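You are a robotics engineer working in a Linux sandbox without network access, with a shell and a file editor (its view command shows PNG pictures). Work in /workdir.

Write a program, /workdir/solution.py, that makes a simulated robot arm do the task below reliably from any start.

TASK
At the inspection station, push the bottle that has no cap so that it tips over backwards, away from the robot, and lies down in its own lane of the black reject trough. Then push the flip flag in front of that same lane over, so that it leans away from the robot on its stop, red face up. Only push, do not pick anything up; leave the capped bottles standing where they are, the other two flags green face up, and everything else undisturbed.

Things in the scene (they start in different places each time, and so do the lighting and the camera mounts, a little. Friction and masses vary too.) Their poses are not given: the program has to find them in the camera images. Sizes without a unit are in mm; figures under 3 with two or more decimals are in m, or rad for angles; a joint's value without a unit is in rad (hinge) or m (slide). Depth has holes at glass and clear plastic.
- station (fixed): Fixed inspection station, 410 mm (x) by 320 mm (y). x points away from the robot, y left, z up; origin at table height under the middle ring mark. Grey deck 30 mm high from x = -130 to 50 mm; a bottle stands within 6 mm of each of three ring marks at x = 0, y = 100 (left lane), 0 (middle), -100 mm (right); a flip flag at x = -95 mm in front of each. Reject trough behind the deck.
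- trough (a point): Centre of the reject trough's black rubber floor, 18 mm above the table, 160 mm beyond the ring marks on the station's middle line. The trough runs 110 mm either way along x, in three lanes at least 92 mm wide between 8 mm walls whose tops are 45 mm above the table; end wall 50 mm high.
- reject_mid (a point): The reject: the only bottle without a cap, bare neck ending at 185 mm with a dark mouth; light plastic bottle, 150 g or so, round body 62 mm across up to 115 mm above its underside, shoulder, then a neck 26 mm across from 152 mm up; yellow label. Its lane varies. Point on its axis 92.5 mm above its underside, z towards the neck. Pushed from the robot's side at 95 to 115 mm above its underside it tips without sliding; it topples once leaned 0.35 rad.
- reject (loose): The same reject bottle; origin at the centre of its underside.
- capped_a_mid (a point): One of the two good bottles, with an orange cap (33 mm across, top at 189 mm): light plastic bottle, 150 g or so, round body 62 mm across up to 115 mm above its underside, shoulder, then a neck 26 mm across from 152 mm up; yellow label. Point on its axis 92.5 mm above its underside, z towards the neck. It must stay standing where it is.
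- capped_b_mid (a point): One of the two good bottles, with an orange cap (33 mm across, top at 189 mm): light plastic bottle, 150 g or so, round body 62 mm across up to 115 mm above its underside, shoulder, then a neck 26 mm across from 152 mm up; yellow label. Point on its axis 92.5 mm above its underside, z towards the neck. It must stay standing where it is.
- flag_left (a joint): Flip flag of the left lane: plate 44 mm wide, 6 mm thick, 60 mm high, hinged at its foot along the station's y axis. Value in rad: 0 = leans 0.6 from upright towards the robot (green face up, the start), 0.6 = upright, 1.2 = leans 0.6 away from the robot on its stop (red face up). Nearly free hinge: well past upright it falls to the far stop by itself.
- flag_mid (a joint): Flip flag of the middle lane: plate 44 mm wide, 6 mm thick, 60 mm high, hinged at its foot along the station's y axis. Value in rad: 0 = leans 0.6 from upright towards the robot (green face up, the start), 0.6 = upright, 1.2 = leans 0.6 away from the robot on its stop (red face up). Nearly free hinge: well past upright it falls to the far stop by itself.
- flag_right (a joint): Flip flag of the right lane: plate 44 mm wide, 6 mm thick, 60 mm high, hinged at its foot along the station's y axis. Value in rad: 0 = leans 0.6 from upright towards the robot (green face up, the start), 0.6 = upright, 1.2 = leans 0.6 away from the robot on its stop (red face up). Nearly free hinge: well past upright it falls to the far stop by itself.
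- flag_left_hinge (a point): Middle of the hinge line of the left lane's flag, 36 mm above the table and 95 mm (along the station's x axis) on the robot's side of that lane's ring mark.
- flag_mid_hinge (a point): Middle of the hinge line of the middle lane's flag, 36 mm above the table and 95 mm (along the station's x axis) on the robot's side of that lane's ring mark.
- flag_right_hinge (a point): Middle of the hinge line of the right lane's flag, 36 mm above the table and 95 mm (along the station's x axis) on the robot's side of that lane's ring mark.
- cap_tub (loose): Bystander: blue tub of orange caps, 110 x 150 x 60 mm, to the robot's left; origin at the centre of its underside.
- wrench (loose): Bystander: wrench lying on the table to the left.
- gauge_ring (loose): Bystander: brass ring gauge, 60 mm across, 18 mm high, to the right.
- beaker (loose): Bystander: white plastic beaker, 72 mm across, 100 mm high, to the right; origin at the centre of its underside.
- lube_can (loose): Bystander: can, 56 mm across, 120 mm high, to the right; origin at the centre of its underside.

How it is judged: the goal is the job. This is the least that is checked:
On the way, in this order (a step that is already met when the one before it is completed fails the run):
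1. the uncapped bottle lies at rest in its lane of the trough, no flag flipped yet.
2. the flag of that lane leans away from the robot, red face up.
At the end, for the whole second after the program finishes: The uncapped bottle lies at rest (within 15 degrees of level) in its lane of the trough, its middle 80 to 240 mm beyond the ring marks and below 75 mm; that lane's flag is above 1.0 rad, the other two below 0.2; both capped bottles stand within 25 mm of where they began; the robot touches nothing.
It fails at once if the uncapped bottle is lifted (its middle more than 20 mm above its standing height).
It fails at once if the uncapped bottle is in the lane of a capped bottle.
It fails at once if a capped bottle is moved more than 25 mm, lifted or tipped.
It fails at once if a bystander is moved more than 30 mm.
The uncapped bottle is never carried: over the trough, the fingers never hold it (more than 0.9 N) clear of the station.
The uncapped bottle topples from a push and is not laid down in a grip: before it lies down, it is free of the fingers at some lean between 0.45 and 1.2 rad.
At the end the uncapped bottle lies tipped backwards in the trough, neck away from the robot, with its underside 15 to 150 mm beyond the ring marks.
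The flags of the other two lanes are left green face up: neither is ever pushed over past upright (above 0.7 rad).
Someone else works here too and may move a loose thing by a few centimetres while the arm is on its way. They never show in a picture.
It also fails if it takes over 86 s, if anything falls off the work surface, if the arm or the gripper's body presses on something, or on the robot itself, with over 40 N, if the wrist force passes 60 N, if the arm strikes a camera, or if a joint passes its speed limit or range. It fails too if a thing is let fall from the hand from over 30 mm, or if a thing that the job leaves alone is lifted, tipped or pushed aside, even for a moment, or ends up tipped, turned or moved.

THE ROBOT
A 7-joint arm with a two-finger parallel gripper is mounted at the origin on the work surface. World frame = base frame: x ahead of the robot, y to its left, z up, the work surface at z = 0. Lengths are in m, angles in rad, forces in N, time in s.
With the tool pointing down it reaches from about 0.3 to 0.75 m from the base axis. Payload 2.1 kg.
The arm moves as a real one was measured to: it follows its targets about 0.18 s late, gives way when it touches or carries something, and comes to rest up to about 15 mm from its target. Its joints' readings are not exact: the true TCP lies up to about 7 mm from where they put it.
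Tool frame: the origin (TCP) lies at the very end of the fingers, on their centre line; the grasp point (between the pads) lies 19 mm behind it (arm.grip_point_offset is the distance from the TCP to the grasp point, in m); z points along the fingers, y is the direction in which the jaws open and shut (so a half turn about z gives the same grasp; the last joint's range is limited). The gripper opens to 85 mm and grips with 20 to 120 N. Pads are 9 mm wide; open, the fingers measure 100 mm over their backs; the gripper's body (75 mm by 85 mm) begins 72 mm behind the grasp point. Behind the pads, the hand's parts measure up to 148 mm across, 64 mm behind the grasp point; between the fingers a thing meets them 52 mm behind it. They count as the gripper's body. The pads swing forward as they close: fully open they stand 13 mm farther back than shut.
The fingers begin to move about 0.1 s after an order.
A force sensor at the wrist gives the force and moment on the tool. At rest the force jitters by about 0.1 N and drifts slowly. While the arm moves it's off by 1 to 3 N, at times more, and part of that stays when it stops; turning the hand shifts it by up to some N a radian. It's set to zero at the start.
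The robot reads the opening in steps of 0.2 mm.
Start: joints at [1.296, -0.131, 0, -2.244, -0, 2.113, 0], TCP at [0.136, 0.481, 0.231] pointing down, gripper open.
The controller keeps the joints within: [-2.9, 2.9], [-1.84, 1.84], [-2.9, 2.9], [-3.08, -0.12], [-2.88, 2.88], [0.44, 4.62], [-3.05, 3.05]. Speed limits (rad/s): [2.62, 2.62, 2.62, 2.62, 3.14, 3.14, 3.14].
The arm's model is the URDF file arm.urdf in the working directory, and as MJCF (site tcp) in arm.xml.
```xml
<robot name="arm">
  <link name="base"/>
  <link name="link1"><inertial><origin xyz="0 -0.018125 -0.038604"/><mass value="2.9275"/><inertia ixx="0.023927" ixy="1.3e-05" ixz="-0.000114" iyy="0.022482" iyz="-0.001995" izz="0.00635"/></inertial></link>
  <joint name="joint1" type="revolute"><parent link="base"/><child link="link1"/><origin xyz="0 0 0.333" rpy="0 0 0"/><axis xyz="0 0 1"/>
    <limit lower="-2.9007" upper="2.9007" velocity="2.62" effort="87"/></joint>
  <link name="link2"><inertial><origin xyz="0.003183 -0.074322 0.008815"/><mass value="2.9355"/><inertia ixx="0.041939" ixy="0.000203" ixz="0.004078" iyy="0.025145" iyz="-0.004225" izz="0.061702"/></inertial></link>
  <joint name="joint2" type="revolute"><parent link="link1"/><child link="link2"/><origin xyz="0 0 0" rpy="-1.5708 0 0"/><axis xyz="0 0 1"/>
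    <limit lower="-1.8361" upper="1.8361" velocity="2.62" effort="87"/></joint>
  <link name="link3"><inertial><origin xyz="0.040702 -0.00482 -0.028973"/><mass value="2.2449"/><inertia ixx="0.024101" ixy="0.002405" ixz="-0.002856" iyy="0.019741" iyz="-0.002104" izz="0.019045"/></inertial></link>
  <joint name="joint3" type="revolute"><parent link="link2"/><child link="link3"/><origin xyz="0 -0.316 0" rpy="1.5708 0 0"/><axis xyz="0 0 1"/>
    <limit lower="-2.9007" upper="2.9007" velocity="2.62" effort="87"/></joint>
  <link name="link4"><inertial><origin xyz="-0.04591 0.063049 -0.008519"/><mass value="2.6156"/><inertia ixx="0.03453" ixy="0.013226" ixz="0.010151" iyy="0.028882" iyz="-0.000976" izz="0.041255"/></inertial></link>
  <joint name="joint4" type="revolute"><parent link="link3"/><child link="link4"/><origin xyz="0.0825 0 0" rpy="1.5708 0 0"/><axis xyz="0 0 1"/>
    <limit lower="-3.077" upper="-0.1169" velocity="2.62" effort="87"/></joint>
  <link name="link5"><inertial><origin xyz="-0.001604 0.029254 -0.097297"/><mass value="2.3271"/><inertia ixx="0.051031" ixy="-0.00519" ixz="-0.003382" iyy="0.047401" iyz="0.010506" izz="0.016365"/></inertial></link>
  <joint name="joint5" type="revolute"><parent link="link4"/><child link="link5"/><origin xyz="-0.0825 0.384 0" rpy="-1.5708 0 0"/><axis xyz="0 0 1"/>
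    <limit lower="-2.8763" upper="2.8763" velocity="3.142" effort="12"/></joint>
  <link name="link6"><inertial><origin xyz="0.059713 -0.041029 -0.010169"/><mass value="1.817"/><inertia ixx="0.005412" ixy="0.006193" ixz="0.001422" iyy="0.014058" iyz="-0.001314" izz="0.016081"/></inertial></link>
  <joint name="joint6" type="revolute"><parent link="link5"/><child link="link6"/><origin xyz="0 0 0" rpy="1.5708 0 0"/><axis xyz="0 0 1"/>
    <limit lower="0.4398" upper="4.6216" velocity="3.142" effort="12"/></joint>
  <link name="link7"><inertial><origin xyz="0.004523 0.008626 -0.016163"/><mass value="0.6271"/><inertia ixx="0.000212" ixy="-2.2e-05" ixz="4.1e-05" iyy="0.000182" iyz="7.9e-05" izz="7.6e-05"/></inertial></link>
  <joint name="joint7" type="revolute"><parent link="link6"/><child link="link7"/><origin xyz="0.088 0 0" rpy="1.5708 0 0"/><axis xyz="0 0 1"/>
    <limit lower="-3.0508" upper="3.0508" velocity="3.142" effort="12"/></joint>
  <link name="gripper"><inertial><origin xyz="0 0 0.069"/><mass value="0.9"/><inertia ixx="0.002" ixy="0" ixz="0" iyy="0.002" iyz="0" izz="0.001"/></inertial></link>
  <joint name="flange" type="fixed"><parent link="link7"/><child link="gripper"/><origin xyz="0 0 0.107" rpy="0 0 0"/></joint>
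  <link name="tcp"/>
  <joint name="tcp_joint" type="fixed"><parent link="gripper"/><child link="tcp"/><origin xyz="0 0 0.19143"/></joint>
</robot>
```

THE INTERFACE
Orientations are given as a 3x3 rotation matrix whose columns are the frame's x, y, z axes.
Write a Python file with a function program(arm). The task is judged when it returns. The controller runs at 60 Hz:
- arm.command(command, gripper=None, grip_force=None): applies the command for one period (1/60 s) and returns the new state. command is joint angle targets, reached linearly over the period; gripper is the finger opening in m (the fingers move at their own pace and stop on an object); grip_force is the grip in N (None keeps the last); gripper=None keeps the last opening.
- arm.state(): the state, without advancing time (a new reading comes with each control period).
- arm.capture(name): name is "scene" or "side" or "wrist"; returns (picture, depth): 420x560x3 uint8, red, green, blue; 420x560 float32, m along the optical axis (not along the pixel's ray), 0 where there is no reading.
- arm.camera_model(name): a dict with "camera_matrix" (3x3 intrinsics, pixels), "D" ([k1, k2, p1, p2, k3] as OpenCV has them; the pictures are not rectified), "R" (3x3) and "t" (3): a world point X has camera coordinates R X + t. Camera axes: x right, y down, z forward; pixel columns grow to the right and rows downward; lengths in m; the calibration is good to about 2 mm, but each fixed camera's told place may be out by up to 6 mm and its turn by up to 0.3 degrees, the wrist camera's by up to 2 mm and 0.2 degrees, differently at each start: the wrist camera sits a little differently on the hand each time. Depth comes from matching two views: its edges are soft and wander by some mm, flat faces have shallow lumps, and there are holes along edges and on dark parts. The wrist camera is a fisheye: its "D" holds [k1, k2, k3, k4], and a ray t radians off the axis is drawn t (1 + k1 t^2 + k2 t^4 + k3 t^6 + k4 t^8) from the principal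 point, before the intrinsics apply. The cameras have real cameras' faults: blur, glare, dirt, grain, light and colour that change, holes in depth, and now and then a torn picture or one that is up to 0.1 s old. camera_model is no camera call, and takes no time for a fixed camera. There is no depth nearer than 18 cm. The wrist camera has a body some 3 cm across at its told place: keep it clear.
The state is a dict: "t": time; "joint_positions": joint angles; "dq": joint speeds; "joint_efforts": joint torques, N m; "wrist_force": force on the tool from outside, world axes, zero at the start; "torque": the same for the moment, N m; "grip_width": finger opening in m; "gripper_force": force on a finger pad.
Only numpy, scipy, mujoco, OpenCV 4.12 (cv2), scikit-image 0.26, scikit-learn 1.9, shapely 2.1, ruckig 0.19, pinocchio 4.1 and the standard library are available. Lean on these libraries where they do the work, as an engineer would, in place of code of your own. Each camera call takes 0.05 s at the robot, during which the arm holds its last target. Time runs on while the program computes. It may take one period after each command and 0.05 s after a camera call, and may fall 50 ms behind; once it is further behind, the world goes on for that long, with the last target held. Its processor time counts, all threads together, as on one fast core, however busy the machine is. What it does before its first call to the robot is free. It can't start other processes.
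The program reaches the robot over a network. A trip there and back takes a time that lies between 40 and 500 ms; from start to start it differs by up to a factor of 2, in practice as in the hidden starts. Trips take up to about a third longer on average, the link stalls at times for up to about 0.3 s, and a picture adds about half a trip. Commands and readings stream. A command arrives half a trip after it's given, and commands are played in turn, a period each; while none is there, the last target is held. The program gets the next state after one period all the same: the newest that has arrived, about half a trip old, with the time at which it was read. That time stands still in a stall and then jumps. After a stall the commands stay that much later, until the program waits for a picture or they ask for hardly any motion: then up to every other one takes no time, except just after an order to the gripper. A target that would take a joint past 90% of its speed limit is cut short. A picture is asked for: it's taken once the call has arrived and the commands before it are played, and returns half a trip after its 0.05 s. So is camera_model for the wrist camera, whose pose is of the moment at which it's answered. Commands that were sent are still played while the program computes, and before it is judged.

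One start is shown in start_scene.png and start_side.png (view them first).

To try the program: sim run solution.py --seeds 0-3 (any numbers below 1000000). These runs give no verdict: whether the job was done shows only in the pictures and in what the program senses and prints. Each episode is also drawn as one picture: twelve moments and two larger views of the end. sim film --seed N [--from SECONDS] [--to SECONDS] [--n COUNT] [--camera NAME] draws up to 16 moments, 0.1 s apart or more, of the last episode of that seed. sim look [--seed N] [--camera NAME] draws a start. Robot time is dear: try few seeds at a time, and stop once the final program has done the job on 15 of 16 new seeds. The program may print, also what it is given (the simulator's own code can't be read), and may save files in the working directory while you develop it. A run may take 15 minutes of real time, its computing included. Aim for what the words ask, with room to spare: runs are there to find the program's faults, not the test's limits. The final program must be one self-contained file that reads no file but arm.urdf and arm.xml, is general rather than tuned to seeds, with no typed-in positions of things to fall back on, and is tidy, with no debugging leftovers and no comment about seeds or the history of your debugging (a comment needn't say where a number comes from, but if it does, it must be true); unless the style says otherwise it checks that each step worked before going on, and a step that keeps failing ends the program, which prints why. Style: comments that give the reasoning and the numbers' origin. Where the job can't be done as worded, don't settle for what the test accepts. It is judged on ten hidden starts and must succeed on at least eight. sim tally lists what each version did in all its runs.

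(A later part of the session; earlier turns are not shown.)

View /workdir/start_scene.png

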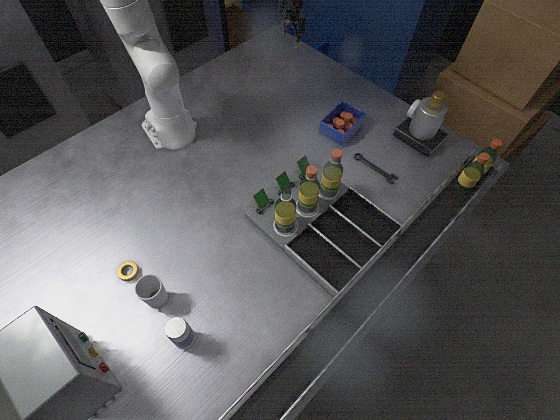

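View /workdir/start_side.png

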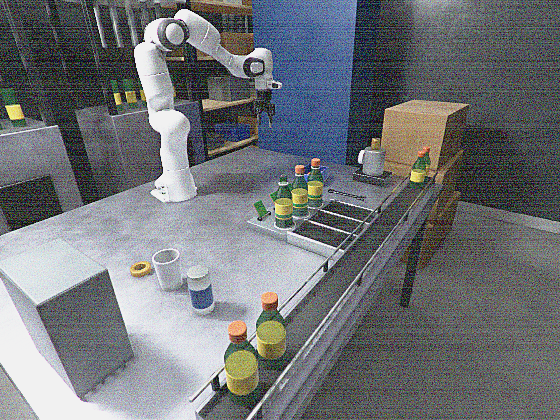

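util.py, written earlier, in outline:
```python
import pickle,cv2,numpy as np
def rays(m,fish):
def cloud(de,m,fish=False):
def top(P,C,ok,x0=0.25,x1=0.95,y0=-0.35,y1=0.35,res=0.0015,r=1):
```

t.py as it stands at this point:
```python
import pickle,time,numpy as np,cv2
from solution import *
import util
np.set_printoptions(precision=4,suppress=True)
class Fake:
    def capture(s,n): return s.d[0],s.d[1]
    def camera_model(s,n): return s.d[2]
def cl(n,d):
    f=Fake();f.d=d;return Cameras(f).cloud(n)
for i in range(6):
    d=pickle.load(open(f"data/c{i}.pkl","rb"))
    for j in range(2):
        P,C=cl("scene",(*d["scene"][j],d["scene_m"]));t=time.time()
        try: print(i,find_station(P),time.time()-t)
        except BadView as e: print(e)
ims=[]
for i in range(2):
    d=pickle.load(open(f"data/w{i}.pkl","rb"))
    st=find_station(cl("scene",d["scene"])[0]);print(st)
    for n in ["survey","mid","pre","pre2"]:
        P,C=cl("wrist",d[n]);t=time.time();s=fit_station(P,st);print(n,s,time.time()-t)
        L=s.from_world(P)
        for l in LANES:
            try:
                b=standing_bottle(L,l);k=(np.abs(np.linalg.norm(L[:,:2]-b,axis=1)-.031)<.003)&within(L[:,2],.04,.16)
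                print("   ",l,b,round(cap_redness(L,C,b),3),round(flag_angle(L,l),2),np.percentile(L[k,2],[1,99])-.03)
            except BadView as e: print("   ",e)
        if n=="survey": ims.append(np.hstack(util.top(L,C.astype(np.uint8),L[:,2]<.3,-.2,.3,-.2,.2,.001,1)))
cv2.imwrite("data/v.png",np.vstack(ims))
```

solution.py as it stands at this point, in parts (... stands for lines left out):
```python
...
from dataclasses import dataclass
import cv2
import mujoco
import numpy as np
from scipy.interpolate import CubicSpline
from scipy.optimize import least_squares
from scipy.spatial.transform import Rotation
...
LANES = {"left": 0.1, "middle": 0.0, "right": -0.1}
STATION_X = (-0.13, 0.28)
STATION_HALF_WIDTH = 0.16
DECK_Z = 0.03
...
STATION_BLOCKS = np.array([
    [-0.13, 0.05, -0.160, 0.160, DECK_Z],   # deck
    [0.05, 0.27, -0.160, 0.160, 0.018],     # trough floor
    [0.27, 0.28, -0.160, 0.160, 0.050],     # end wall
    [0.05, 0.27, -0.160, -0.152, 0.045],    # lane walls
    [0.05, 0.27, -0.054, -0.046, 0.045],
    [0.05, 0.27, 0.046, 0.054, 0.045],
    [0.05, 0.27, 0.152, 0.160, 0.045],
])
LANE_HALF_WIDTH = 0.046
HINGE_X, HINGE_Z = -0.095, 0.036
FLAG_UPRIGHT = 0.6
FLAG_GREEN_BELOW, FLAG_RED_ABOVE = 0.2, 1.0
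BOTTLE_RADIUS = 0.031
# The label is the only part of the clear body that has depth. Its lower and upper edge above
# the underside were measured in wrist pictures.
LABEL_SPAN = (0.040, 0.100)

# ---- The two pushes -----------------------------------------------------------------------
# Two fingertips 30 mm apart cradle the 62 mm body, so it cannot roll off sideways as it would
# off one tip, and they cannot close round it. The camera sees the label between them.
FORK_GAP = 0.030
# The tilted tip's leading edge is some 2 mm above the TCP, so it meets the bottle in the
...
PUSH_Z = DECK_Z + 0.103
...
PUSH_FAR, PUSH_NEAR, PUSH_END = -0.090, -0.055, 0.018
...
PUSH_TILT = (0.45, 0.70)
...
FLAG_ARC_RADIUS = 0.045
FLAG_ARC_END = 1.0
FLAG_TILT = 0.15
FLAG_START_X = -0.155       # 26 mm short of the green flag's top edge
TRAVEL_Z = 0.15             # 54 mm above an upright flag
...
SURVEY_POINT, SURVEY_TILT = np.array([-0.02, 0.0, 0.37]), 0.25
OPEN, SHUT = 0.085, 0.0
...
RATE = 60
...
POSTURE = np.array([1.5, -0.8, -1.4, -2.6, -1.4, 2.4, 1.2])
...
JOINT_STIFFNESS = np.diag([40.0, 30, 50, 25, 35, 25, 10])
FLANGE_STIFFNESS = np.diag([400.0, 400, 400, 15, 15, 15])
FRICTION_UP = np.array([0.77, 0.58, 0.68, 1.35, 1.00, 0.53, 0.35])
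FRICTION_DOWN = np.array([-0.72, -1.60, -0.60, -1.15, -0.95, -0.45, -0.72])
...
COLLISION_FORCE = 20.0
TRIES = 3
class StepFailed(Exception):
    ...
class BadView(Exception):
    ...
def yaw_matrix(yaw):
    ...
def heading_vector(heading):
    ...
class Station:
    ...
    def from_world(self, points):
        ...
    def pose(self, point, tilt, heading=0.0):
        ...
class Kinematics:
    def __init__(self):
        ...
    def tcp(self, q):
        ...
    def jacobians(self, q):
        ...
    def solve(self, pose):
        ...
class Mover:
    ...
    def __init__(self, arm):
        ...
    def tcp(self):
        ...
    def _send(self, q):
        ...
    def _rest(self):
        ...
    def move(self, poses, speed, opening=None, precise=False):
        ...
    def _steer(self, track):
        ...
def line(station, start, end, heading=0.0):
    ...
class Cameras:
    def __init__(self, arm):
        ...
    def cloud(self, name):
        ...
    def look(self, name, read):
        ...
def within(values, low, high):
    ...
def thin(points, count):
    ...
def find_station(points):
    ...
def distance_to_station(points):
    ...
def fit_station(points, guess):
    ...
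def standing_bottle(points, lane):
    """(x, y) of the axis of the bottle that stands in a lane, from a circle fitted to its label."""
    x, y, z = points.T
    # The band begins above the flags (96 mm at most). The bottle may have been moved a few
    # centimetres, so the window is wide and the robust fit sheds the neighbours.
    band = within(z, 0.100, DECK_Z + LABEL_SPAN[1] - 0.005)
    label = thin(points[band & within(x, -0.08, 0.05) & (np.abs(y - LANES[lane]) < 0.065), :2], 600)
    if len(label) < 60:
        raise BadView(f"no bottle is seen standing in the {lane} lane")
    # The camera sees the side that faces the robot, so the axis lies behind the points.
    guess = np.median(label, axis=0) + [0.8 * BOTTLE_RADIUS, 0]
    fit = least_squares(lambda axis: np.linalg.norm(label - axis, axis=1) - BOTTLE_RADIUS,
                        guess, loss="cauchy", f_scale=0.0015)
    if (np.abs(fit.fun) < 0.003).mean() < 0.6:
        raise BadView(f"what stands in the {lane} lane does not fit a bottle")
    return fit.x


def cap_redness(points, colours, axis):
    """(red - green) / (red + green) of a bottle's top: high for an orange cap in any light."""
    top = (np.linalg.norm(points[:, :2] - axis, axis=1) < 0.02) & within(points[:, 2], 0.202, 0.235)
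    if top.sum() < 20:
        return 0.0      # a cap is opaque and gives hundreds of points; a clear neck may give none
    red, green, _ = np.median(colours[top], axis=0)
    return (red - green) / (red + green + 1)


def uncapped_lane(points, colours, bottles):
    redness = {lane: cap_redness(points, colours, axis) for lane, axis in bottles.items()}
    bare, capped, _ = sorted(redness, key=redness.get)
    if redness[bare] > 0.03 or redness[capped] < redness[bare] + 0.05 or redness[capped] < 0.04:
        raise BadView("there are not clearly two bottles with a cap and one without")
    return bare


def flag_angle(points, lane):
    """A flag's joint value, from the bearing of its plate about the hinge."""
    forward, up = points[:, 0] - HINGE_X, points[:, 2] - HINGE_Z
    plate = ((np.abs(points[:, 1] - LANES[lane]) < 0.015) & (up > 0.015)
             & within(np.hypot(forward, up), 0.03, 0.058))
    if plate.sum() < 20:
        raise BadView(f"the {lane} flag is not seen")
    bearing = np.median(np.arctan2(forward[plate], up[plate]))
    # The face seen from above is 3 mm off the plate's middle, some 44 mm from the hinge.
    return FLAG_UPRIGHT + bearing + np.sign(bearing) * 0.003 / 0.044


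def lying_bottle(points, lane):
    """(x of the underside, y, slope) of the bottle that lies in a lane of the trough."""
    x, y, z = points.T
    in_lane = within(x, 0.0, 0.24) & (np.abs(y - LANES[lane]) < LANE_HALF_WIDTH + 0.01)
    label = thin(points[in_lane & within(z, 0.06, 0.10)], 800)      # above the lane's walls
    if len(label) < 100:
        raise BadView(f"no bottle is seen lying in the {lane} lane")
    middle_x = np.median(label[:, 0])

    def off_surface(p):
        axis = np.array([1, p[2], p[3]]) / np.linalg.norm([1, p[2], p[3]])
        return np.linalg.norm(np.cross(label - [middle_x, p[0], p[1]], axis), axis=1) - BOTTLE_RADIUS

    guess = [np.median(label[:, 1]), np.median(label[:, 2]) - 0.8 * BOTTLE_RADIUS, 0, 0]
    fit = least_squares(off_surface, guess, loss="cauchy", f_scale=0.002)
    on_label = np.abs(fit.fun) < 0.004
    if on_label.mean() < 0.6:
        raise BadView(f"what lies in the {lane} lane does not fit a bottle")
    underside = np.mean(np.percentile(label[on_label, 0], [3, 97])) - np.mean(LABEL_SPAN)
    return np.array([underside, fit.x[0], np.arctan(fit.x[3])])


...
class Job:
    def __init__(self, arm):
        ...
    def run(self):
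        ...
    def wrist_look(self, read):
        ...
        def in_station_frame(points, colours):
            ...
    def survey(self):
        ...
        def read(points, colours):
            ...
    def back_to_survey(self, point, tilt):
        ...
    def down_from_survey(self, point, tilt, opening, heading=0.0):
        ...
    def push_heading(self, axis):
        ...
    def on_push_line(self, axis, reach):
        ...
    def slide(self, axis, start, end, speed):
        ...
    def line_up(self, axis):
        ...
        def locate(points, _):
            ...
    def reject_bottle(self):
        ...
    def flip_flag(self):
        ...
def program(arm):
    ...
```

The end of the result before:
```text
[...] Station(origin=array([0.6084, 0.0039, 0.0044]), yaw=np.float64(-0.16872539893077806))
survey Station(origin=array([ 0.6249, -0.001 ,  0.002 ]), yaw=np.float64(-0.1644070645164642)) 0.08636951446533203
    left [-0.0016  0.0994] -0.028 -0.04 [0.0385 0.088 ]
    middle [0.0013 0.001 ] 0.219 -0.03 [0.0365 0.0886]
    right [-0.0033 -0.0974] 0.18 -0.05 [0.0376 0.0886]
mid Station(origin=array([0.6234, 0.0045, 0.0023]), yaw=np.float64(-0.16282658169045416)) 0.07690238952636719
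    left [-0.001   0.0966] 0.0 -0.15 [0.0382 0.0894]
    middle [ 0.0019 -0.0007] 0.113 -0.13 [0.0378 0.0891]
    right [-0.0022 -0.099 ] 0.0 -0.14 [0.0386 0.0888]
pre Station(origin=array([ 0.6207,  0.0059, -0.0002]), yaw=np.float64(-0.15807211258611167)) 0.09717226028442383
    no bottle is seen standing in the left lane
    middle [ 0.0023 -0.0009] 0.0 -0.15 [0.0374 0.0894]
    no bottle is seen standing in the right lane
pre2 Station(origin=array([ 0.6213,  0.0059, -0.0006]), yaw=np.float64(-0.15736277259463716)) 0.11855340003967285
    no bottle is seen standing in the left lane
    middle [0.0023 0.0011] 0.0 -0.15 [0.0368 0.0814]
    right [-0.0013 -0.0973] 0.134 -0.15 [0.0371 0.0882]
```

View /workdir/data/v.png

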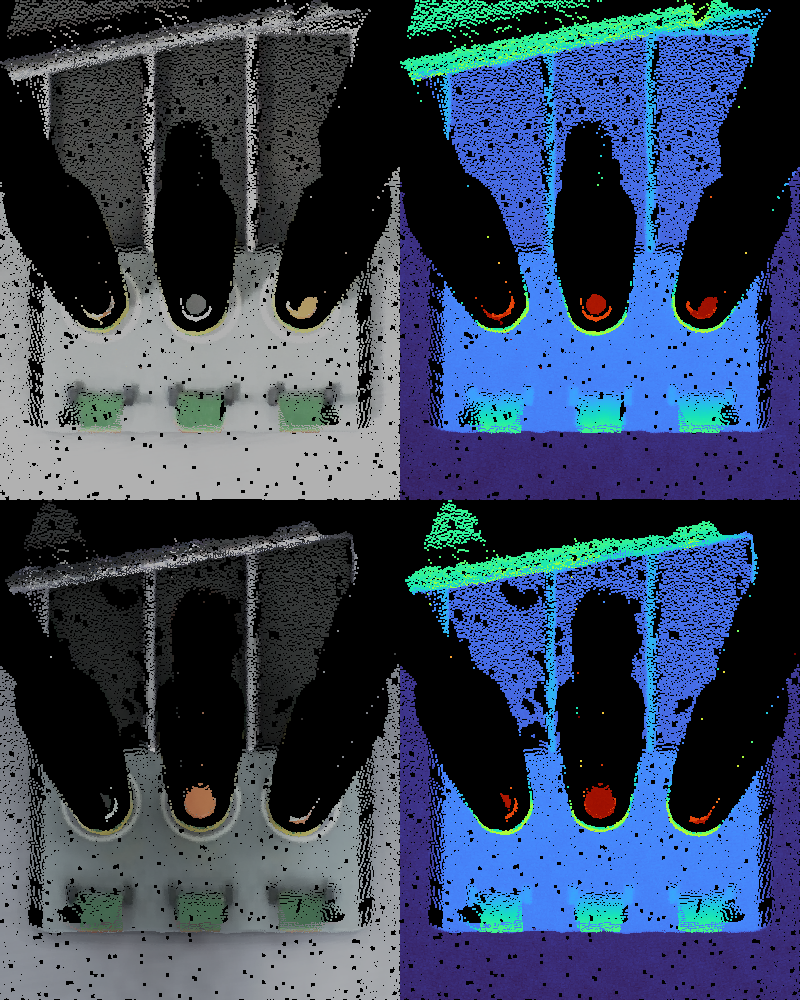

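```bash
cd /workdir; python - <<'E'
s=open("solution.py").read()
s=s.replace("LABEL_SPAN = (0.040, 0.100)","LABEL_SPAN = (0.036, 0.091)")
s=s.replace("""    # The band begins above the flags (96 mm at most). The bottle may have been moved a few
    # centimetres, so the window is wide and the robust fit sheds the neighbours.
    band = within(z, 0.100, DECK_Z + LABEL_SPAN[1] - 0.005)""","""    # The bottle may have been moved a few centimetres, so the window is wide and the robust
    # fit sheds the neighbours. It begins beyond the lane's flag as long as that is green.
    band = within(z - DECK_Z, LABEL_SPAN[0] + 0.005, LABEL_SPAN[1] - 0.005)""")
s=s.replace("within(x, 0.0, 0.24) &","within(x, 0.0, 0.2) &")
open("solution.py","w").write(s)
E
cat > devtail.py <<'E'

# ---- development logging ----
import pickle as _pk, os as _os
_program=program
def program(arm):
    D={"views":[],"moves":[]}; cur=[]
    class A:
        def state(s): return arm.state()
        def command(s,q,**k):
            st=arm.command(q,**k); cur.append((st["t"],np.array(q),st["joint_positions"].copy(),st["wrist_force"].copy(),st["dq"].copy(),st["grip_width"])); return st
        def capture(s,n):
            r=arm.capture(n); D["views"].append([n,*r]); return r
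        def camera_model(s,n):
            m=arm.camera_model(n); D["views"][-1]+=[m,arm.state()["t"]]; return m
    mv=Mover.move; sd=Mover._send; plan=[]
    def _send(s,q): plan.append(q.copy()); sd(s,q)
    def move(s,poses,*a,**k):
        cur.clear();plan.clear()
        try: mv(s,poses,*a,**k)
        finally:
            D["moves"].append((list(cur),list(plan),poses[-1],s.trim.copy()))
    Mover.move=move; Mover._send=_send
    wl=Job.wrist_look
    def wrist_look(s,read):
        r=wl(s,read); D["views"][-1]+=[s.station.origin,s.station.yaw]; return r
    Job.wrist_look=wrist_look
    bi=BadView.__init__
    def _bi(s,*a): print("   [badview]",*a); bi(s,*a)
    BadView.__init__=_bi
    try: _program(A())
    finally: _pk.dump(D,open("data/last.pkl","wb"))
E
cat > dev.sh <<'E'
#!/bin/bash
cat solution.py devtail.py > dev.py
for s in "$@"; do sim run dev.py --seeds $s | grep -v "^1 run"; mv data/last.pkl data/r$s.pkl; done
E
cat > trk.py <<'E'
import sys,pickle,numpy as np
from solution import *
np.set_printoptions(precision=1,suppress=True,linewidth=200)
k=Kinematics()
for s in sys.argv[1:]:
    D=pickle.load(open(f"data/r{s}.pkl","rb"));v=[v for v in D["views"] if len(v)>5][0];st=Station(v[5],v[6]);print("seed",s,np.round(v[5]*1e3),round(v[6],2))
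    for cur,plan,goal,trim in D["moves"]:
        if not cur: continue
        T=st.from_world(np.array([k.tcp(q)[0] for q in plan]));M=st.from_world(np.array([k.tcp(c[2])[0] for c in cur]))
        d=np.linalg.norm(M[:,None]-T[None],axis=2).min(1)
        F=np.array([c[3] for c in cur]);R=k.tcp(cur[-1][2])[1]
        print("  t %.1f-%.1f"%(cur[0][0],cur[-1][0]),"goal",T[-1]*1e3,"end err",(M[-1]-T[-1])*1e3,"rot %.3f"%np.linalg.norm(cv2.Rodrigues(R@goal[1].T)[0]),"maxcross %.1f"%(d.max()*1e3),"trim",trim*1e3,"dF %.1f"%np.linalg.norm(F-F[0],axis=1).max())
E
chmod +x dev.sh; ./dev.sh 0; python trk.py 0
```

```text
seed 0: ran (8.8 s, 0.92 s of it while the program computed)
  peaks (forces smoothed over 0.04 s; joint_speed as a share of its limit): {'wrist_N': 0.85, 'joint_speed': 0.24}
  printed:
       [badview] there are not clearly two bottles with a cap and one without
       [badview] there are not clearly two bottles with a cap and one without
       [badview] there are not clearly two bottles with a cap and one without
       [badview] there are not clearly two bottles with a cap and one without
    stopped: wrist camera: there are not clearly two bottles with a cap and one without
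seed 0 drawn, picture: /workdir/pics/film_11_0.png
Traceback (most recent call last):
  File "/workdir/trk.py", line 6, in <module>
    D=pickle.load(open(f"data/r{s}.pkl","rb"));v=[v for v in D["views"] if len(v)>5][0];st=Station(v[5],v[6]);print("seed",s,np.round(v[5]*1e3),round(v[6],2))
                                                 ~~~~~~~~~~~~~~~~~~~~~~~~~~~~~~~~~~~^^^
IndexError: list index out of range
```

```bash
cd /workdir; cat > common.py <<'E'
import pickle,time,numpy as np,cv2
from solution import *
import util
np.set_printoptions(precision=4,suppress=True,linewidth=200)
class Fake:
    def capture(s,n): return s.d[1],s.d[2]
    def camera_model(s,n): return s.d[3]
_f=Fake();_c=Cameras(_f)
def cl(v):
    _f.d=v
    if v[0]!="wrist": _c.rays.pop(v[0],None)
    return _c.cloud(v[0])
def load(s): return pickle.load(open(f"data/r{s}.pkl","rb"))
E
cat > t.py <<'E'
from common import *
V=load(0)["views"];st=find_station(cl(V[0])[0])
for v in V[1:3]:
    P,C=cl(v);s=fit_station(P,st);L=s.from_world(P);print(s)
    for l in LANES:
        b=standing_bottle(L,l);top=(np.linalg.norm(L[:,:2]-b,axis=1)<.02)&within(L[:,2],.202,.235)
        print(l,b,cap_redness(L,C,b),top.sum(),np.median(C[top],axis=0),np.percentile(L[top,2],[50,90]))
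cv2.imwrite("data/v.png",cv2.resize(np.hstack([V[1][1],V[4][1]])[...,::-1],None,fx=1.6,fy=1.6))
E
python t.py
```

View /workdir/data/v.png

```text
Station(origin=array([ 0.608 , -0.0556,  0.0051]), yaw=np.float64(-0.19568186834396378))
left [0.0004 0.1033] 0.0056657223796034 842 [177. 175. 132.] [0.2175 0.2188]
middle [-0.0017  0.0035] -0.0047169811320754715 267 [105. 106. 104.] [0.2153 0.2162]
right [ 0.0014 -0.1025] 0.008522727272727272 869 [177. 174. 131.] [0.2186 0.2198]
Station(origin=array([ 0.608 , -0.0557,  0.0051]), yaw=np.float64(-0.19678641839721298))
left [0.0005 0.1029] 0.0056657223796034 842 [177. 175. 132.] [0.2177 0.2189]
middle [-0.0023  0.0042] -0.009478672985781991 268 [104. 106. 104.] [0.2152 0.2161]
right [ 0.0013 -0.1027] 0.008522727272727272 832 [177. 174. 130.] [0.2183 0.2195]
```

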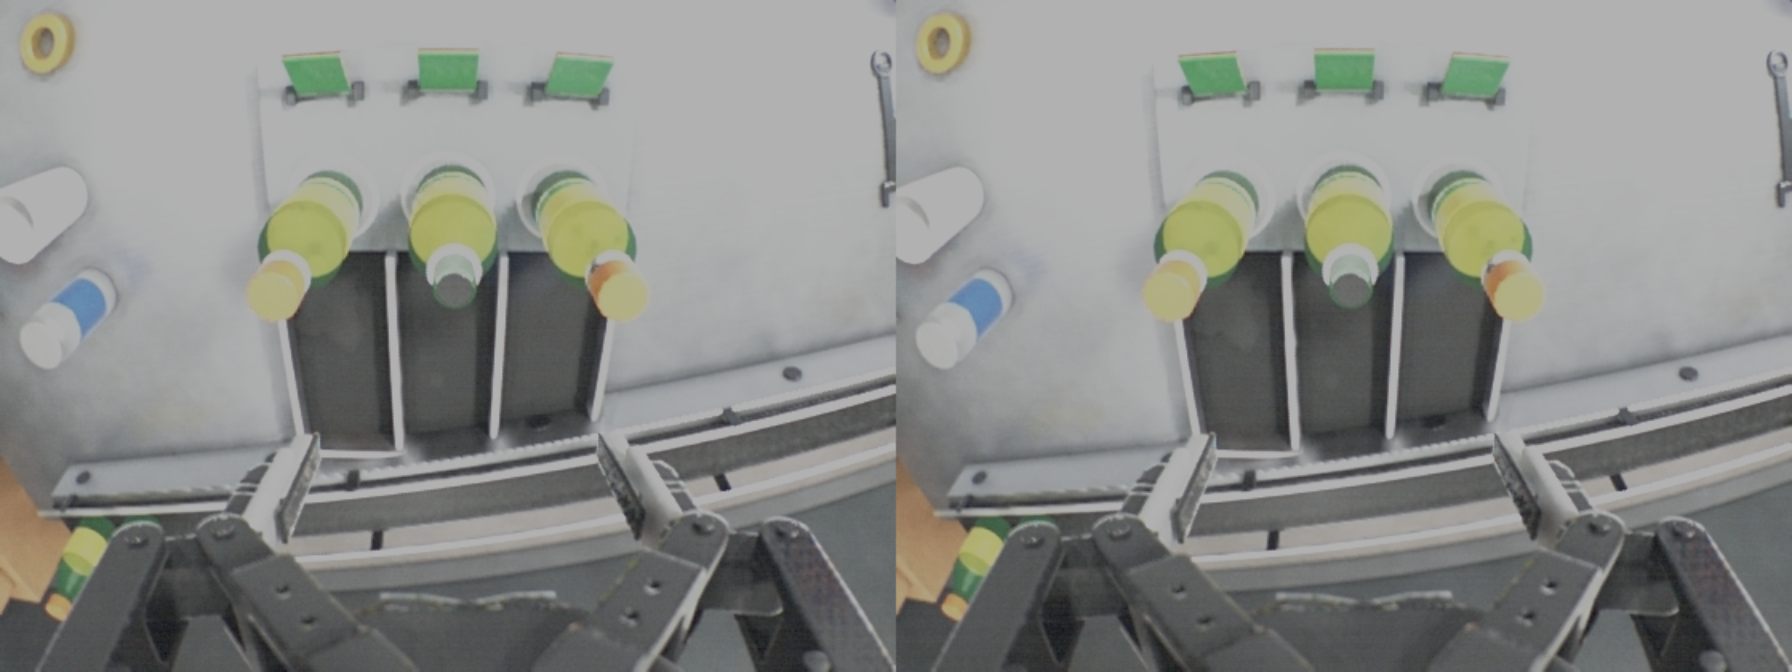

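```bash
cd /workdir; python - <<'E'
s=open("solution.py").read()
a=s.index("def cap_redness");b=s.index("def flag_angle")
s=s[:a]+'''def cap_cues(points, colours, axis):
    """Size, brightness and warmth of a bottle's top: each is larger for a cap than for a mouth."""
    top = (np.linalg.norm(points[:, :2] - axis, axis=1) < 0.02) & within(points[:, 2], 0.202, 0.235)
    if not top.any():
        return 1, 1, 1      # a dark mouth may give no depth at all
    red, _, blue = np.median(colours[top], axis=0) + 1
    return top.sum(), red, red / blue


def uncapped_lane(points, colours, bottles):
    """Glare can bleach a cap's orange, so three cues vote; two must agree and none dissent."""
    lanes = list(bottles)
    cues = np.array([cap_cues(points, colours, bottles[lane]) for lane in lanes], float)
    lowest, second, _ = np.sort(cues, axis=0)
    # A cue counts only if one bottle stands out. In wrist pictures a mouth had about a third
    # of a cap's size, and in strong glare still only 0.6 of its red and 0.75 of its warmth.
    votes = cues.argmin(axis=0)[lowest / second < [0.65, 0.85, 0.88]]
    if len(votes) < 2 or len(set(votes)) > 1:
        raise BadView("there are not clearly two bottles with a cap and one without")
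    return lanes[votes[0]]


'''+s[b:]
open("solution.py","w").write(s)
E
./dev.sh 0; python trk.py 0
```

```text
seed 0: ran (31.97 s, 0.48 s of it while the program computed)
  peaks (forces smoothed over 0.04 s; joint_speed as a share of its limit): {'wrist_N': 1.55, 'joint_speed': 0.27}
  printed:
    the uncapped bottle is in the middle lane
    [-0.04733534  6.71838416  1.57073585]
    [-0.04840073  0.05016097  1.56417372]
    ([np.float64(-0.07202249288618419), np.float64(1.17755920933644), np.float64(-0.052597478815084434)], array([-0.04837129,  0.4724863 ,  1.57078384]))
seed 0 drawn, picture: /workdir/pics/film_12_0.png
seed 0 [608. -56.   5.] -0.19
  t 0.5-4.1 goal [-29.9   3.3 371.4] end err [ 0.   1.4 -0.4] rot 0.002 maxcross 5.2 trim [0. 0. 0.] dF 10.6
  t 4.8-7.7 goal [-91.7   7.6 133. ] end err [-1.8  1.4 -0.5] rot 0.003 maxcross 7.0 trim [0. 0. 0.] dF 3.3
  t 8.4-10.0 goal [-61.2   8.  130.9] end err [0.1 0.4 0.5] rot 0.002 maxcross 2.4 trim [ 0.6 -0.9  0. ] dF 2.1
  t 10.7-13.3 goal [ 11.5   5.6 130.7] end err [-0.3  0.6 -0.4] rot 0.005 maxcross 1.5 trim [ 0.8 -0.1 -0.9] dF 2.0
  t 13.4-15.1 goal [-96.5   7.8 130.7] end err [ 0.3 -1.4 -0.8] rot 0.005 maxcross 4.7 trim [ 0.4 -2.  -0.7] dF 2.5
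  t 15.1-17.7 goal [-25.    2.6 367.7] end err [ 1.3 -0.9  0.3] rot 0.007 maxcross 3.9 trim [ 0.4 -2.  -0.7] dF 2.7
  t 19.2-22.9 goal [-154.8    1.    73.3] end err [ 1.  -0.8  0.4] rot 0.004 maxcross 5.6 trim [ 0.4 -2.  -0.7] dF 2.6
  t 22.9-25.5 goal [-84.8   0.7  77.6] end err [ 0.7  0.3 -0.1] rot 0.007 maxcross 1.5 trim [ 0.5 -0.4 -1.8] dF 2.0
  t 25.5-27.2 goal [-104.8    0.8  150.1] end err [ 0.5  0.4 -0.4] rot 0.006 maxcross 4.3 trim [ 0.5 -0.4 -1.8] dF 2.4
  t 27.2-29.7 goal [-19.8   0.5 370.1] end err [ 0.5  0.7 -0.7] rot 0.007 maxcross 5.5 trim [ 0.5 -0.4 -1.8] dF 3.4
```

```bash
cd /workdir; sim film --seed 0 --from 11 --to 14 --n 16 --camera side; cat > t.py <<'E'
from common import *
V=load(0)["views"];ims=[]
for v in (V[2],V[3],V[4],V[-1]):
    P,C=cl(v);L=Station(v[5],v[6]).from_world(P)
    a,b=util.top(L,C.astype(np.uint8),L[:,2]<.3,-.14,.28,-.14,.14,.001,1)
    ims.append(np.hstack([v[1][...,::-1],a[:420,:280],b[:420,:280]]) if a.shape[0]>=420 else None)
cv2.imwrite("data/v.png",np.vstack([np.hstack(ims[:2]),np.hstack(ims[2:])]))
E
python t.py; ls -t pics | head -2
```

View /workdir/data/v.png

View /workdir/pics/film_12_0.png

```text
picture: /workdir/pics/part_0_0.png
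part_0_0.png
film_12_0.png
```

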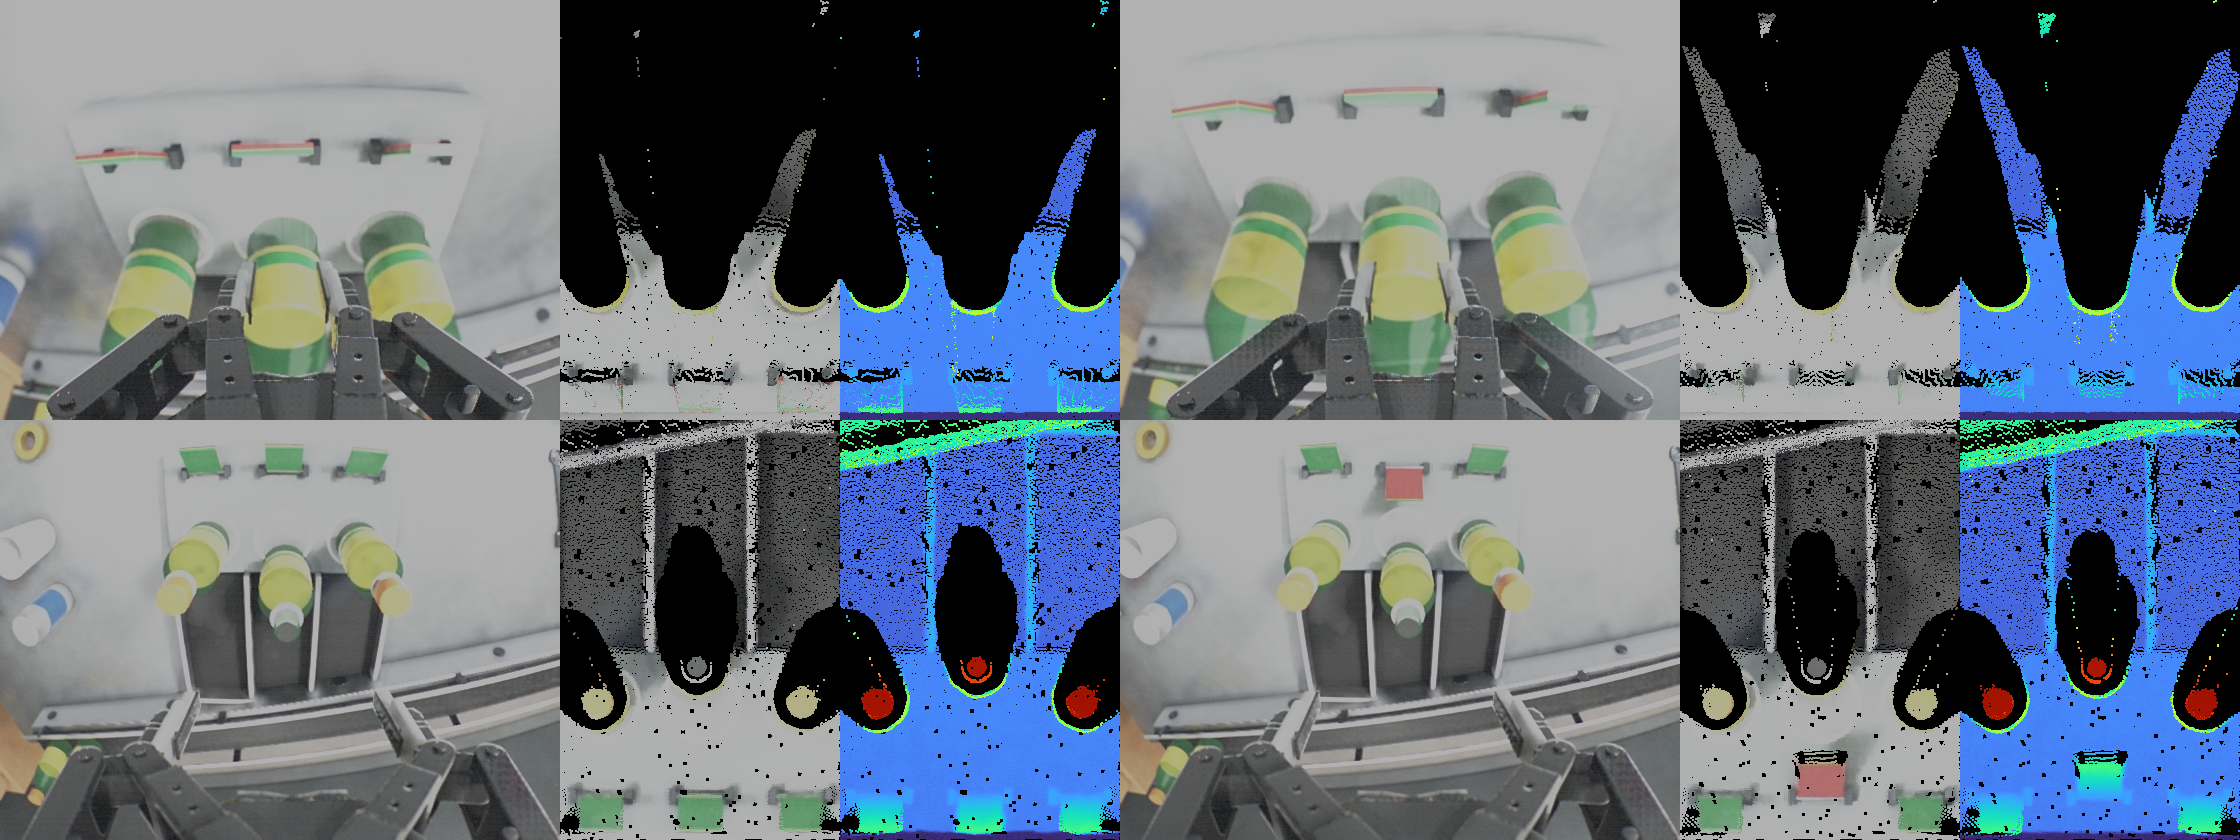

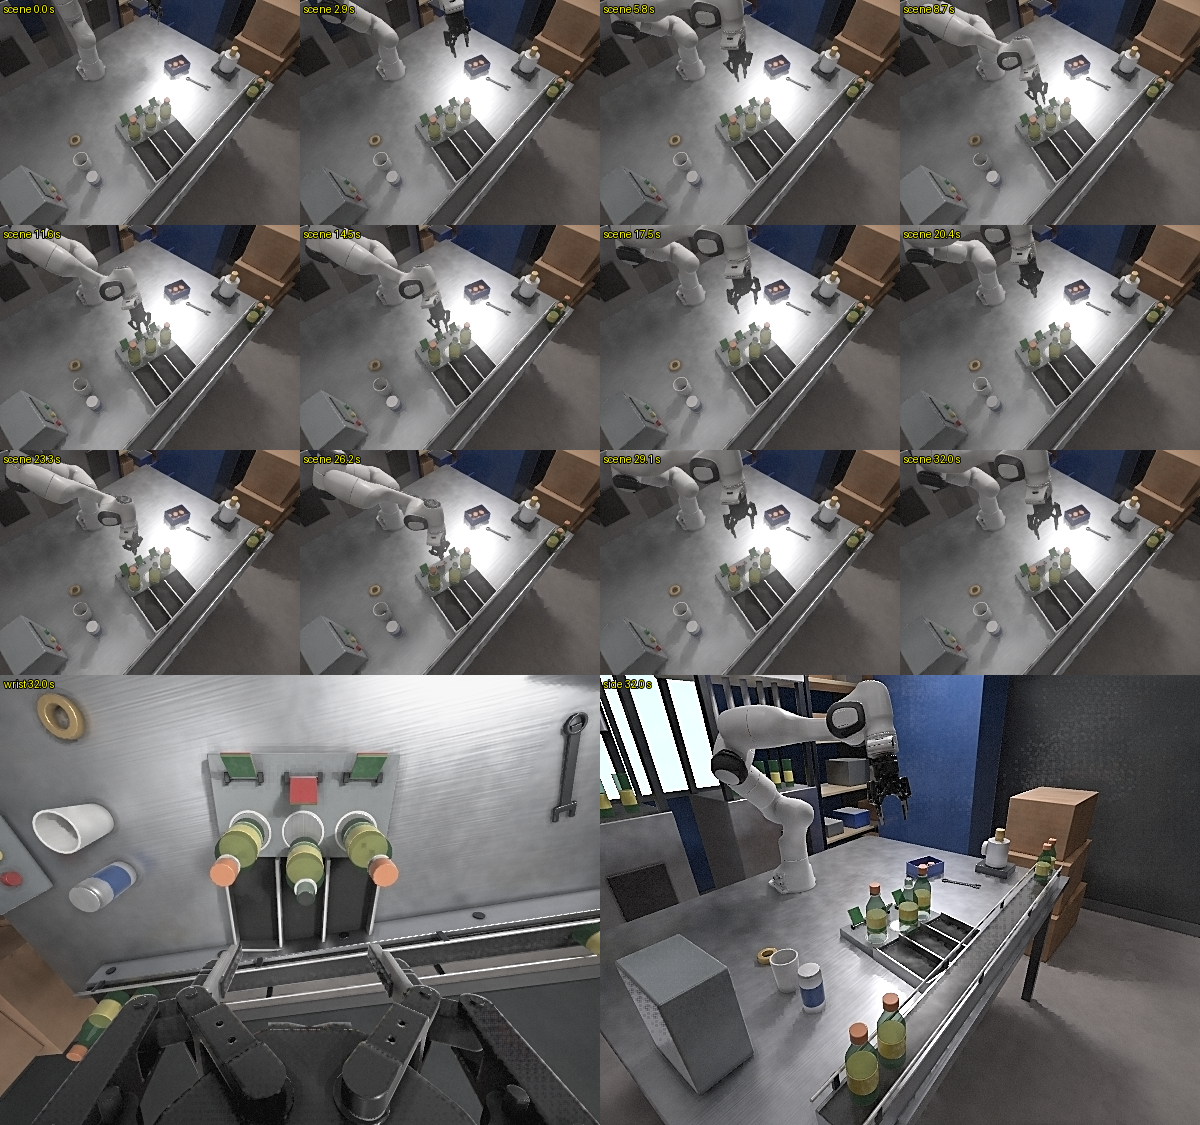

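View /workdir/pics/part_0_0.png

```bash
cd /workdir; cat > frc.py <<'E'
from common import *
import sys
D=load(sys.argv[1]);k=Kinematics();v=D["views"][3];st=Station(v[5],v[6])
cur=D["moves"][int(sys.argv[2])][0]
for c in cur[::6]: print(round(c[0],2),np.round(st.from_world(k.tcp(c[2])[0])*1e3,1),np.round((c[3]-cur[0][3])@yaw_matrix(st.yaw),2),c[5])
E
python frc.py 0 3
```

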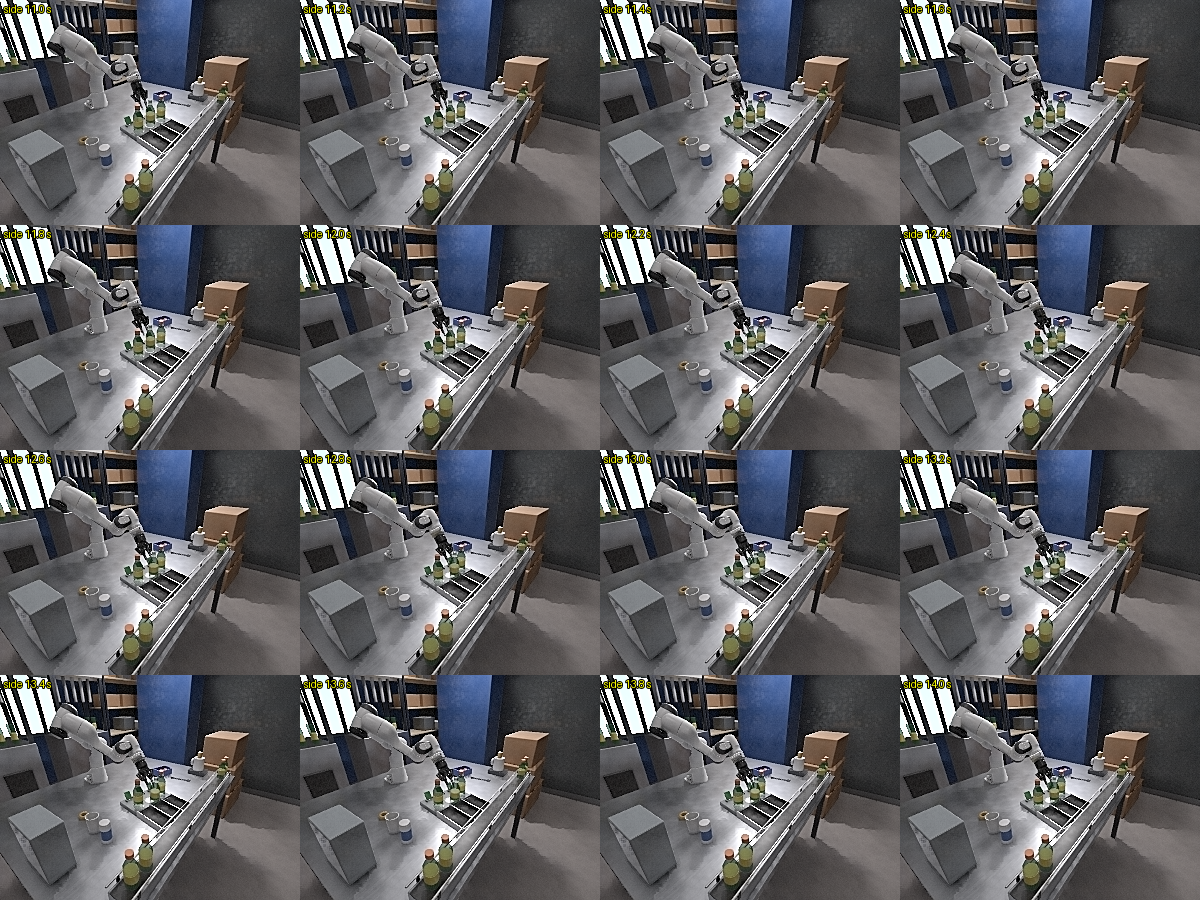

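```text
10.69 [-56.    5.7 133.7] [0. 0. 0.] 0.029920000000000002
10.79 [-56.    5.7 133.7] [ 0.02 -0.15 -0.26] 0.029920000000000002
10.89 [-56.    5.7 133.7] [ 0.05 -0.17  0.15] 0.029920000000000002
10.99 [-56.    5.7 133.7] [-0.13  0.1  -0.26] 0.029920000000000002
11.09 [-55.9   5.7 133.7] [ 0.05 -0.04 -0.07] 0.029920000000000002
11.19 [-55.5   5.6 133.7] [-0.48  0.15 -0.49] 0.029920000000000002
11.29 [-54.3   5.3 133.8] [-0.68 -0.28 -0.63] 0.029920000000000002
11.39 [-52.3   4.8 133.7] [-0.34  0.11 -0.36] 0.029920000000000002
11.49 [-49.6   4.2 133.7] [-0.45  0.54 -1.54] 0.029920000000000002
11.59 [-46.3   3.7 133.7] [-0.41  0.7  -0.05] 0.029920000000000002
11.69 [-42.4   3.3 133.7] [-0.21 -0.54  0.47] 0.029920000000000002
11.79 [-38.1   2.9 133.7] [-0.14 -0.   -0.47] 0.029920000000000002
11.89 [-33.5   2.8 133.7] [ 0.67 -0.55 -0.79] 0.029920000000000002
11.99 [-28.7   2.7 133.6] [-0.17  0.3  -0.32] 0.029920000000000002
12.09 [-23.7   2.8 133.5] [ 0.21  0.73 -0.17] 0.030080000000000003
12.19 [-18.6   2.7 133.5] [-0.38 -0.05 -0.17] 0.029920000000000002
12.29 [-13.4   2.6 133.5] [-0.82  0.71 -0.19] 0.030080000000000003
12.39 [ -8.3   2.6 133.5] [-1.35  0.58 -0.29] 0.030080000000000003
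12.49 [ -3.5   2.6 133.4] [-0.78  1.32  0.4 ] 0.029920000000000002
12.59 [  1.    2.6 133.4] [-0.94  0.99  0.28] 0.030080000000000003
12.69 [  5.1   2.8 133.4] [-0.98 -0.02  0.35] 0.030080000000000003
12.79 [  8.7   2.9 133.4] [-0.89  0.92  0.39] 0.030080000000000003
12.89 [ 11.7   3.  133.3] [-0.8  -0.15  0.49] 0.030080000000000003
12.99 [ 14.    3.1 133.1] [-0.33 -0.44  0.76] 0.030080000000000003
13.09 [ 15.4   3.3 132.9] [-0.24  0.49  0.59] 0.030080000000000003
13.19 [ 16.    3.4 132.7] [-0.38  0.43  0.68] 0.030080000000000003
13.29 [ 16.2   3.6 132.7] [-0.63  0.11  0.49] 0.030080000000000003
```

```bash
cd /workdir; cat > loc.py <<'E'
import mujoco,numpy as np,itertools
from scipy.spatial.transform import Rotation
a=np.linspace(0,2*np.pi,24,endpoint=False)
sh=" ".join(f"{r*np.cos(t)} {r*np.sin(t)} {z}" for r,z in[(.031,.115),(.027,.132),(.013,.152)] for t in a)
def model(mud,muf,gap,cone="elliptic"):
    w="".join(f'<geom type="box" size=".11 .004 .0225" pos=".16 {y} .0225" friction="{mud}"/>' for y in(-.05,.05))
    f="".join(f'<geom type="box" size=".0045 .003 .019" pos="0 {s*(gap/2+.003)} -.022" friction="{muf}" priority="1"/>' for s in(-1,1))
    return mujoco.MjModel.from_xml_string(f'''<mujoco><option timestep=".002" cone="{cone}" impratio="10" integrator="implicitfast"/><default><geom solref=".005 1"/></default><asset><mesh name="s" vertex="{sh}"/></asset><worldbody>
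<geom type="box" size=".09 .16 .015" pos="-.04 0 .015" friction="{mud}"/><geom type="box" size=".11 .16 .009" pos=".16 0 .009" friction="1"/>{w}<geom type="box" size=".005 .16 .025" pos=".275 0 .025"/>
<body name="b" pos="0 0 .03"><freejoint/><inertial pos="0 0 .085" mass=".15" diaginertia=".0004 .0004 .00007"/><geom type="cylinder" size=".031 .0575" pos="0 0 .0575" friction="{mud}"/><geom type="mesh" mesh="s" friction="{mud}"/><geom type="cylinder" size=".013 .0165" pos="0 0 .1685" friction="{mud}"/></body>
<body name="m" mocap="true"/><body name="h"><freejoint/><inertial pos="0 0 0" mass="2" diaginertia=".02 .02 .02"/>{f}</body></worldbody><equality><weld body1="m" body2="h" solref=".02 1"/></equality></mujoco>''')
def run(m,X,Z,speed,ex=0,ey=0,ez=0,bx=0,by=0,head=0):
    d=mujoco.MjData(m);d.qpos[:2]=bx,by;T=np.hypot(np.diff(X),np.diff(Z)).sum()/speed;S=np.r_[0,np.cumsum(np.hypot(np.diff(X),np.diff(Z)))];S/=S[-1]
    Rz=Rotation.from_euler("z",head)
    for i in range(int((T+2)/.002)):
        u=min(1,i*.002/T);u=u*u*(3-2*u);x=np.interp(u,S,X);z=np.interp(u,S,Z)
        d.mocap_pos[0]=Rz.apply([x+ex,ey,.03+z+ez])+[bx,by,0];t=np.interp(x,[-.09,X[-1]],[.45,.7])
        d.mocap_quat[0]=np.roll((Rz*Rotation.from_euler("y",-t)*Rotation.from_euler("x",np.pi)).as_quat(),1)
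        if i==0: d.qpos[7:10]=d.mocap_pos[0];d.qpos[10:14]=d.mocap_quat[0]
        mujoco.mj_step(m,d)
    ax=d.xmat[1].reshape(3,3)[:,2];return d.qpos[0],d.qpos[1]+ax[1]*.0925,np.arccos(ax[2])
def arc(x0,h,end,extra=0):
    th=np.linspace(-.08,end,8);b=.031-x0
    return np.r_[-.055,.031-b*np.cos(th)+h*np.sin(th)],np.r_[h-.005,b*np.sin(th)+h*np.cos(th)+extra*th]
if __name__=="__main__":
  for name,(X,Z) in {"flat":(np.array([-.055,.018]),np.array([.103,.103])),"arc":arc(-.026,.103,.5),"arc+":arc(-.026,.103,.5,.012),"arc++":arc(-.026,.103,.5,.024)}.items():
    print(name,np.round(X*1e3),np.round(Z*1e3))
    for mud,muf in itertools.product([.25,.35,.6],[.6,1.2]):
        m=model(mud,muf,.03)
        print("  ",mud,muf,[("%d,%d,%.2f"%(r[0]*1e3,r[1]*1e3,r[2])) for r in [run(m,X,Z,.04,*e) for e in[(0,0,0),(-.007,0,0),(.004,0,.004),(0,.004,0),(-.004,.006,-.004)]]])
E
time python loc.py
```

```text
flat [-55.  18.] [103. 103.]
   0.25 0.6 ['30,0,0.15', '30,0,0.09', '30,0,0.19', '30,3,0.15', '31,6,0.11']
   0.25 1.2 ['35,0,0.10', '35,0,0.04', '35,0,0.14', '36,4,0.10', '36,5,0.06']
   0.35 0.6 ['36,-11,1.69', '38,-13,1.69', '37,-15,1.69', '39,13,1.69', '48,5,1.68']
   0.35 1.2 ['30,0,0.16', '30,0,0.09', '30,0,0.19', '31,3,0.15', '31,6,0.11']
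   0.6 0.6 ['35,14,1.70', '36,-14,1.69', '36,15,1.69', '37,13,1.69', '39,-5,1.69']
   0.6 1.2 ['35,14,1.70', '36,-15,1.69', '35,-14,1.69', '41,6,1.69', '39,13,1.69']
arc [-55. -34. -26. -17.  -8.   1.  11.  21.  30.] [ 98.  98. 103. 108. 111. 114. 116. 117. 118.]
   0.25 0.6 ['27,15,1.71', '27,-14,1.71', '27,14,1.71', '34,14,1.70', '37,14,1.69']
   0.25 1.2 ['27,15,1.71', '28,-6,1.71', '27,15,1.71', '33,14,1.70', '42,6,1.69']
   0.35 0.6 ['35,-15,1.70', '35,14,1.70', '34,15,1.70', '39,13,1.69', '42,12,1.69']
   0.35 1.2 ['35,14,1.70', '35,14,1.70', '34,-14,1.70', '38,13,1.69', '43,2,1.69']
   0.6 0.6 ['35,14,1.70', '35,15,1.70', '35,-15,1.70', '45,0,1.68', '42,6,1.69']
   0.6 1.2 ['35,14,1.70', '35,13,1.70', '36,15,1.69', '46,0,1.68', '36,13,1.69']
arc+ [-55. -34. -26. -17.  -8.   1.  11.  21.  30.] [ 98.  97. 103. 109. 113. 117. 120. 122. 124.]
   0.25 0.6 ['28,15,1.71', '27,15,1.71', '27,-15,1.71', '36,14,1.69', '38,13,1.69']
   0.25 1.2 ['27,14,1.71', '26,-7,1.71', '26,14,1.71', '33,14,1.70', '38,15,1.69']
   0.35 0.6 ['34,15,1.70', '34,15,1.70', '34,15,1.70', '39,13,1.69', '41,14,1.69']
   0.35 1.2 ['34,14,1.70', '35,14,1.70', '34,15,1.70', '38,13,1.69', '43,2,1.69']
   0.6 0.6 ['35,15,1.70', '35,15,1.70', '36,15,1.69', '39,14,1.69', '38,13,1.69']
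   0.6 1.2 ['35,13,1.70', '35,15,1.70', '35,15,1.70', '42,15,1.69', '39,-15,1.69']
arc++ [-55. -34. -26. -17.  -8.   1.  11.  21.  30.] [ 98.  96. 103. 110. 115. 120. 124. 127. 130.]
   0.25 0.6 ['27,-6,1.71', '27,-15,1.71', '27,15,1.71', '33,9,1.70', '40,11,1.69']
   0.25 1.2 ['27,15,1.71', '27,-15,1.71', '26,7,1.71', '35,12,1.70', '33,13,1.70']
   0.35 0.6 ['34,-15,1.70', '35,-15,1.70', '35,-15,1.70', '39,5,1.69', '40,14,1.69']
   0.35 1.2 ['34,-14,1.70', '35,-15,1.70', '34,12,1.70', '42,14,1.69', '38,15,1.69']
   0.6 0.6 ['35,-12,1.70', '36,-15,1.69', '35,15,1.70', '41,14,1.69', '40,12,1.69']
   0.6 1.2 ['35,15,1.69', '35,-13,1.70', '35,-9,1.70', '42,4,1.69', '38,14,1.69']

real	0m27.783s
user	0m28.320s
sys	0m0.064s
```

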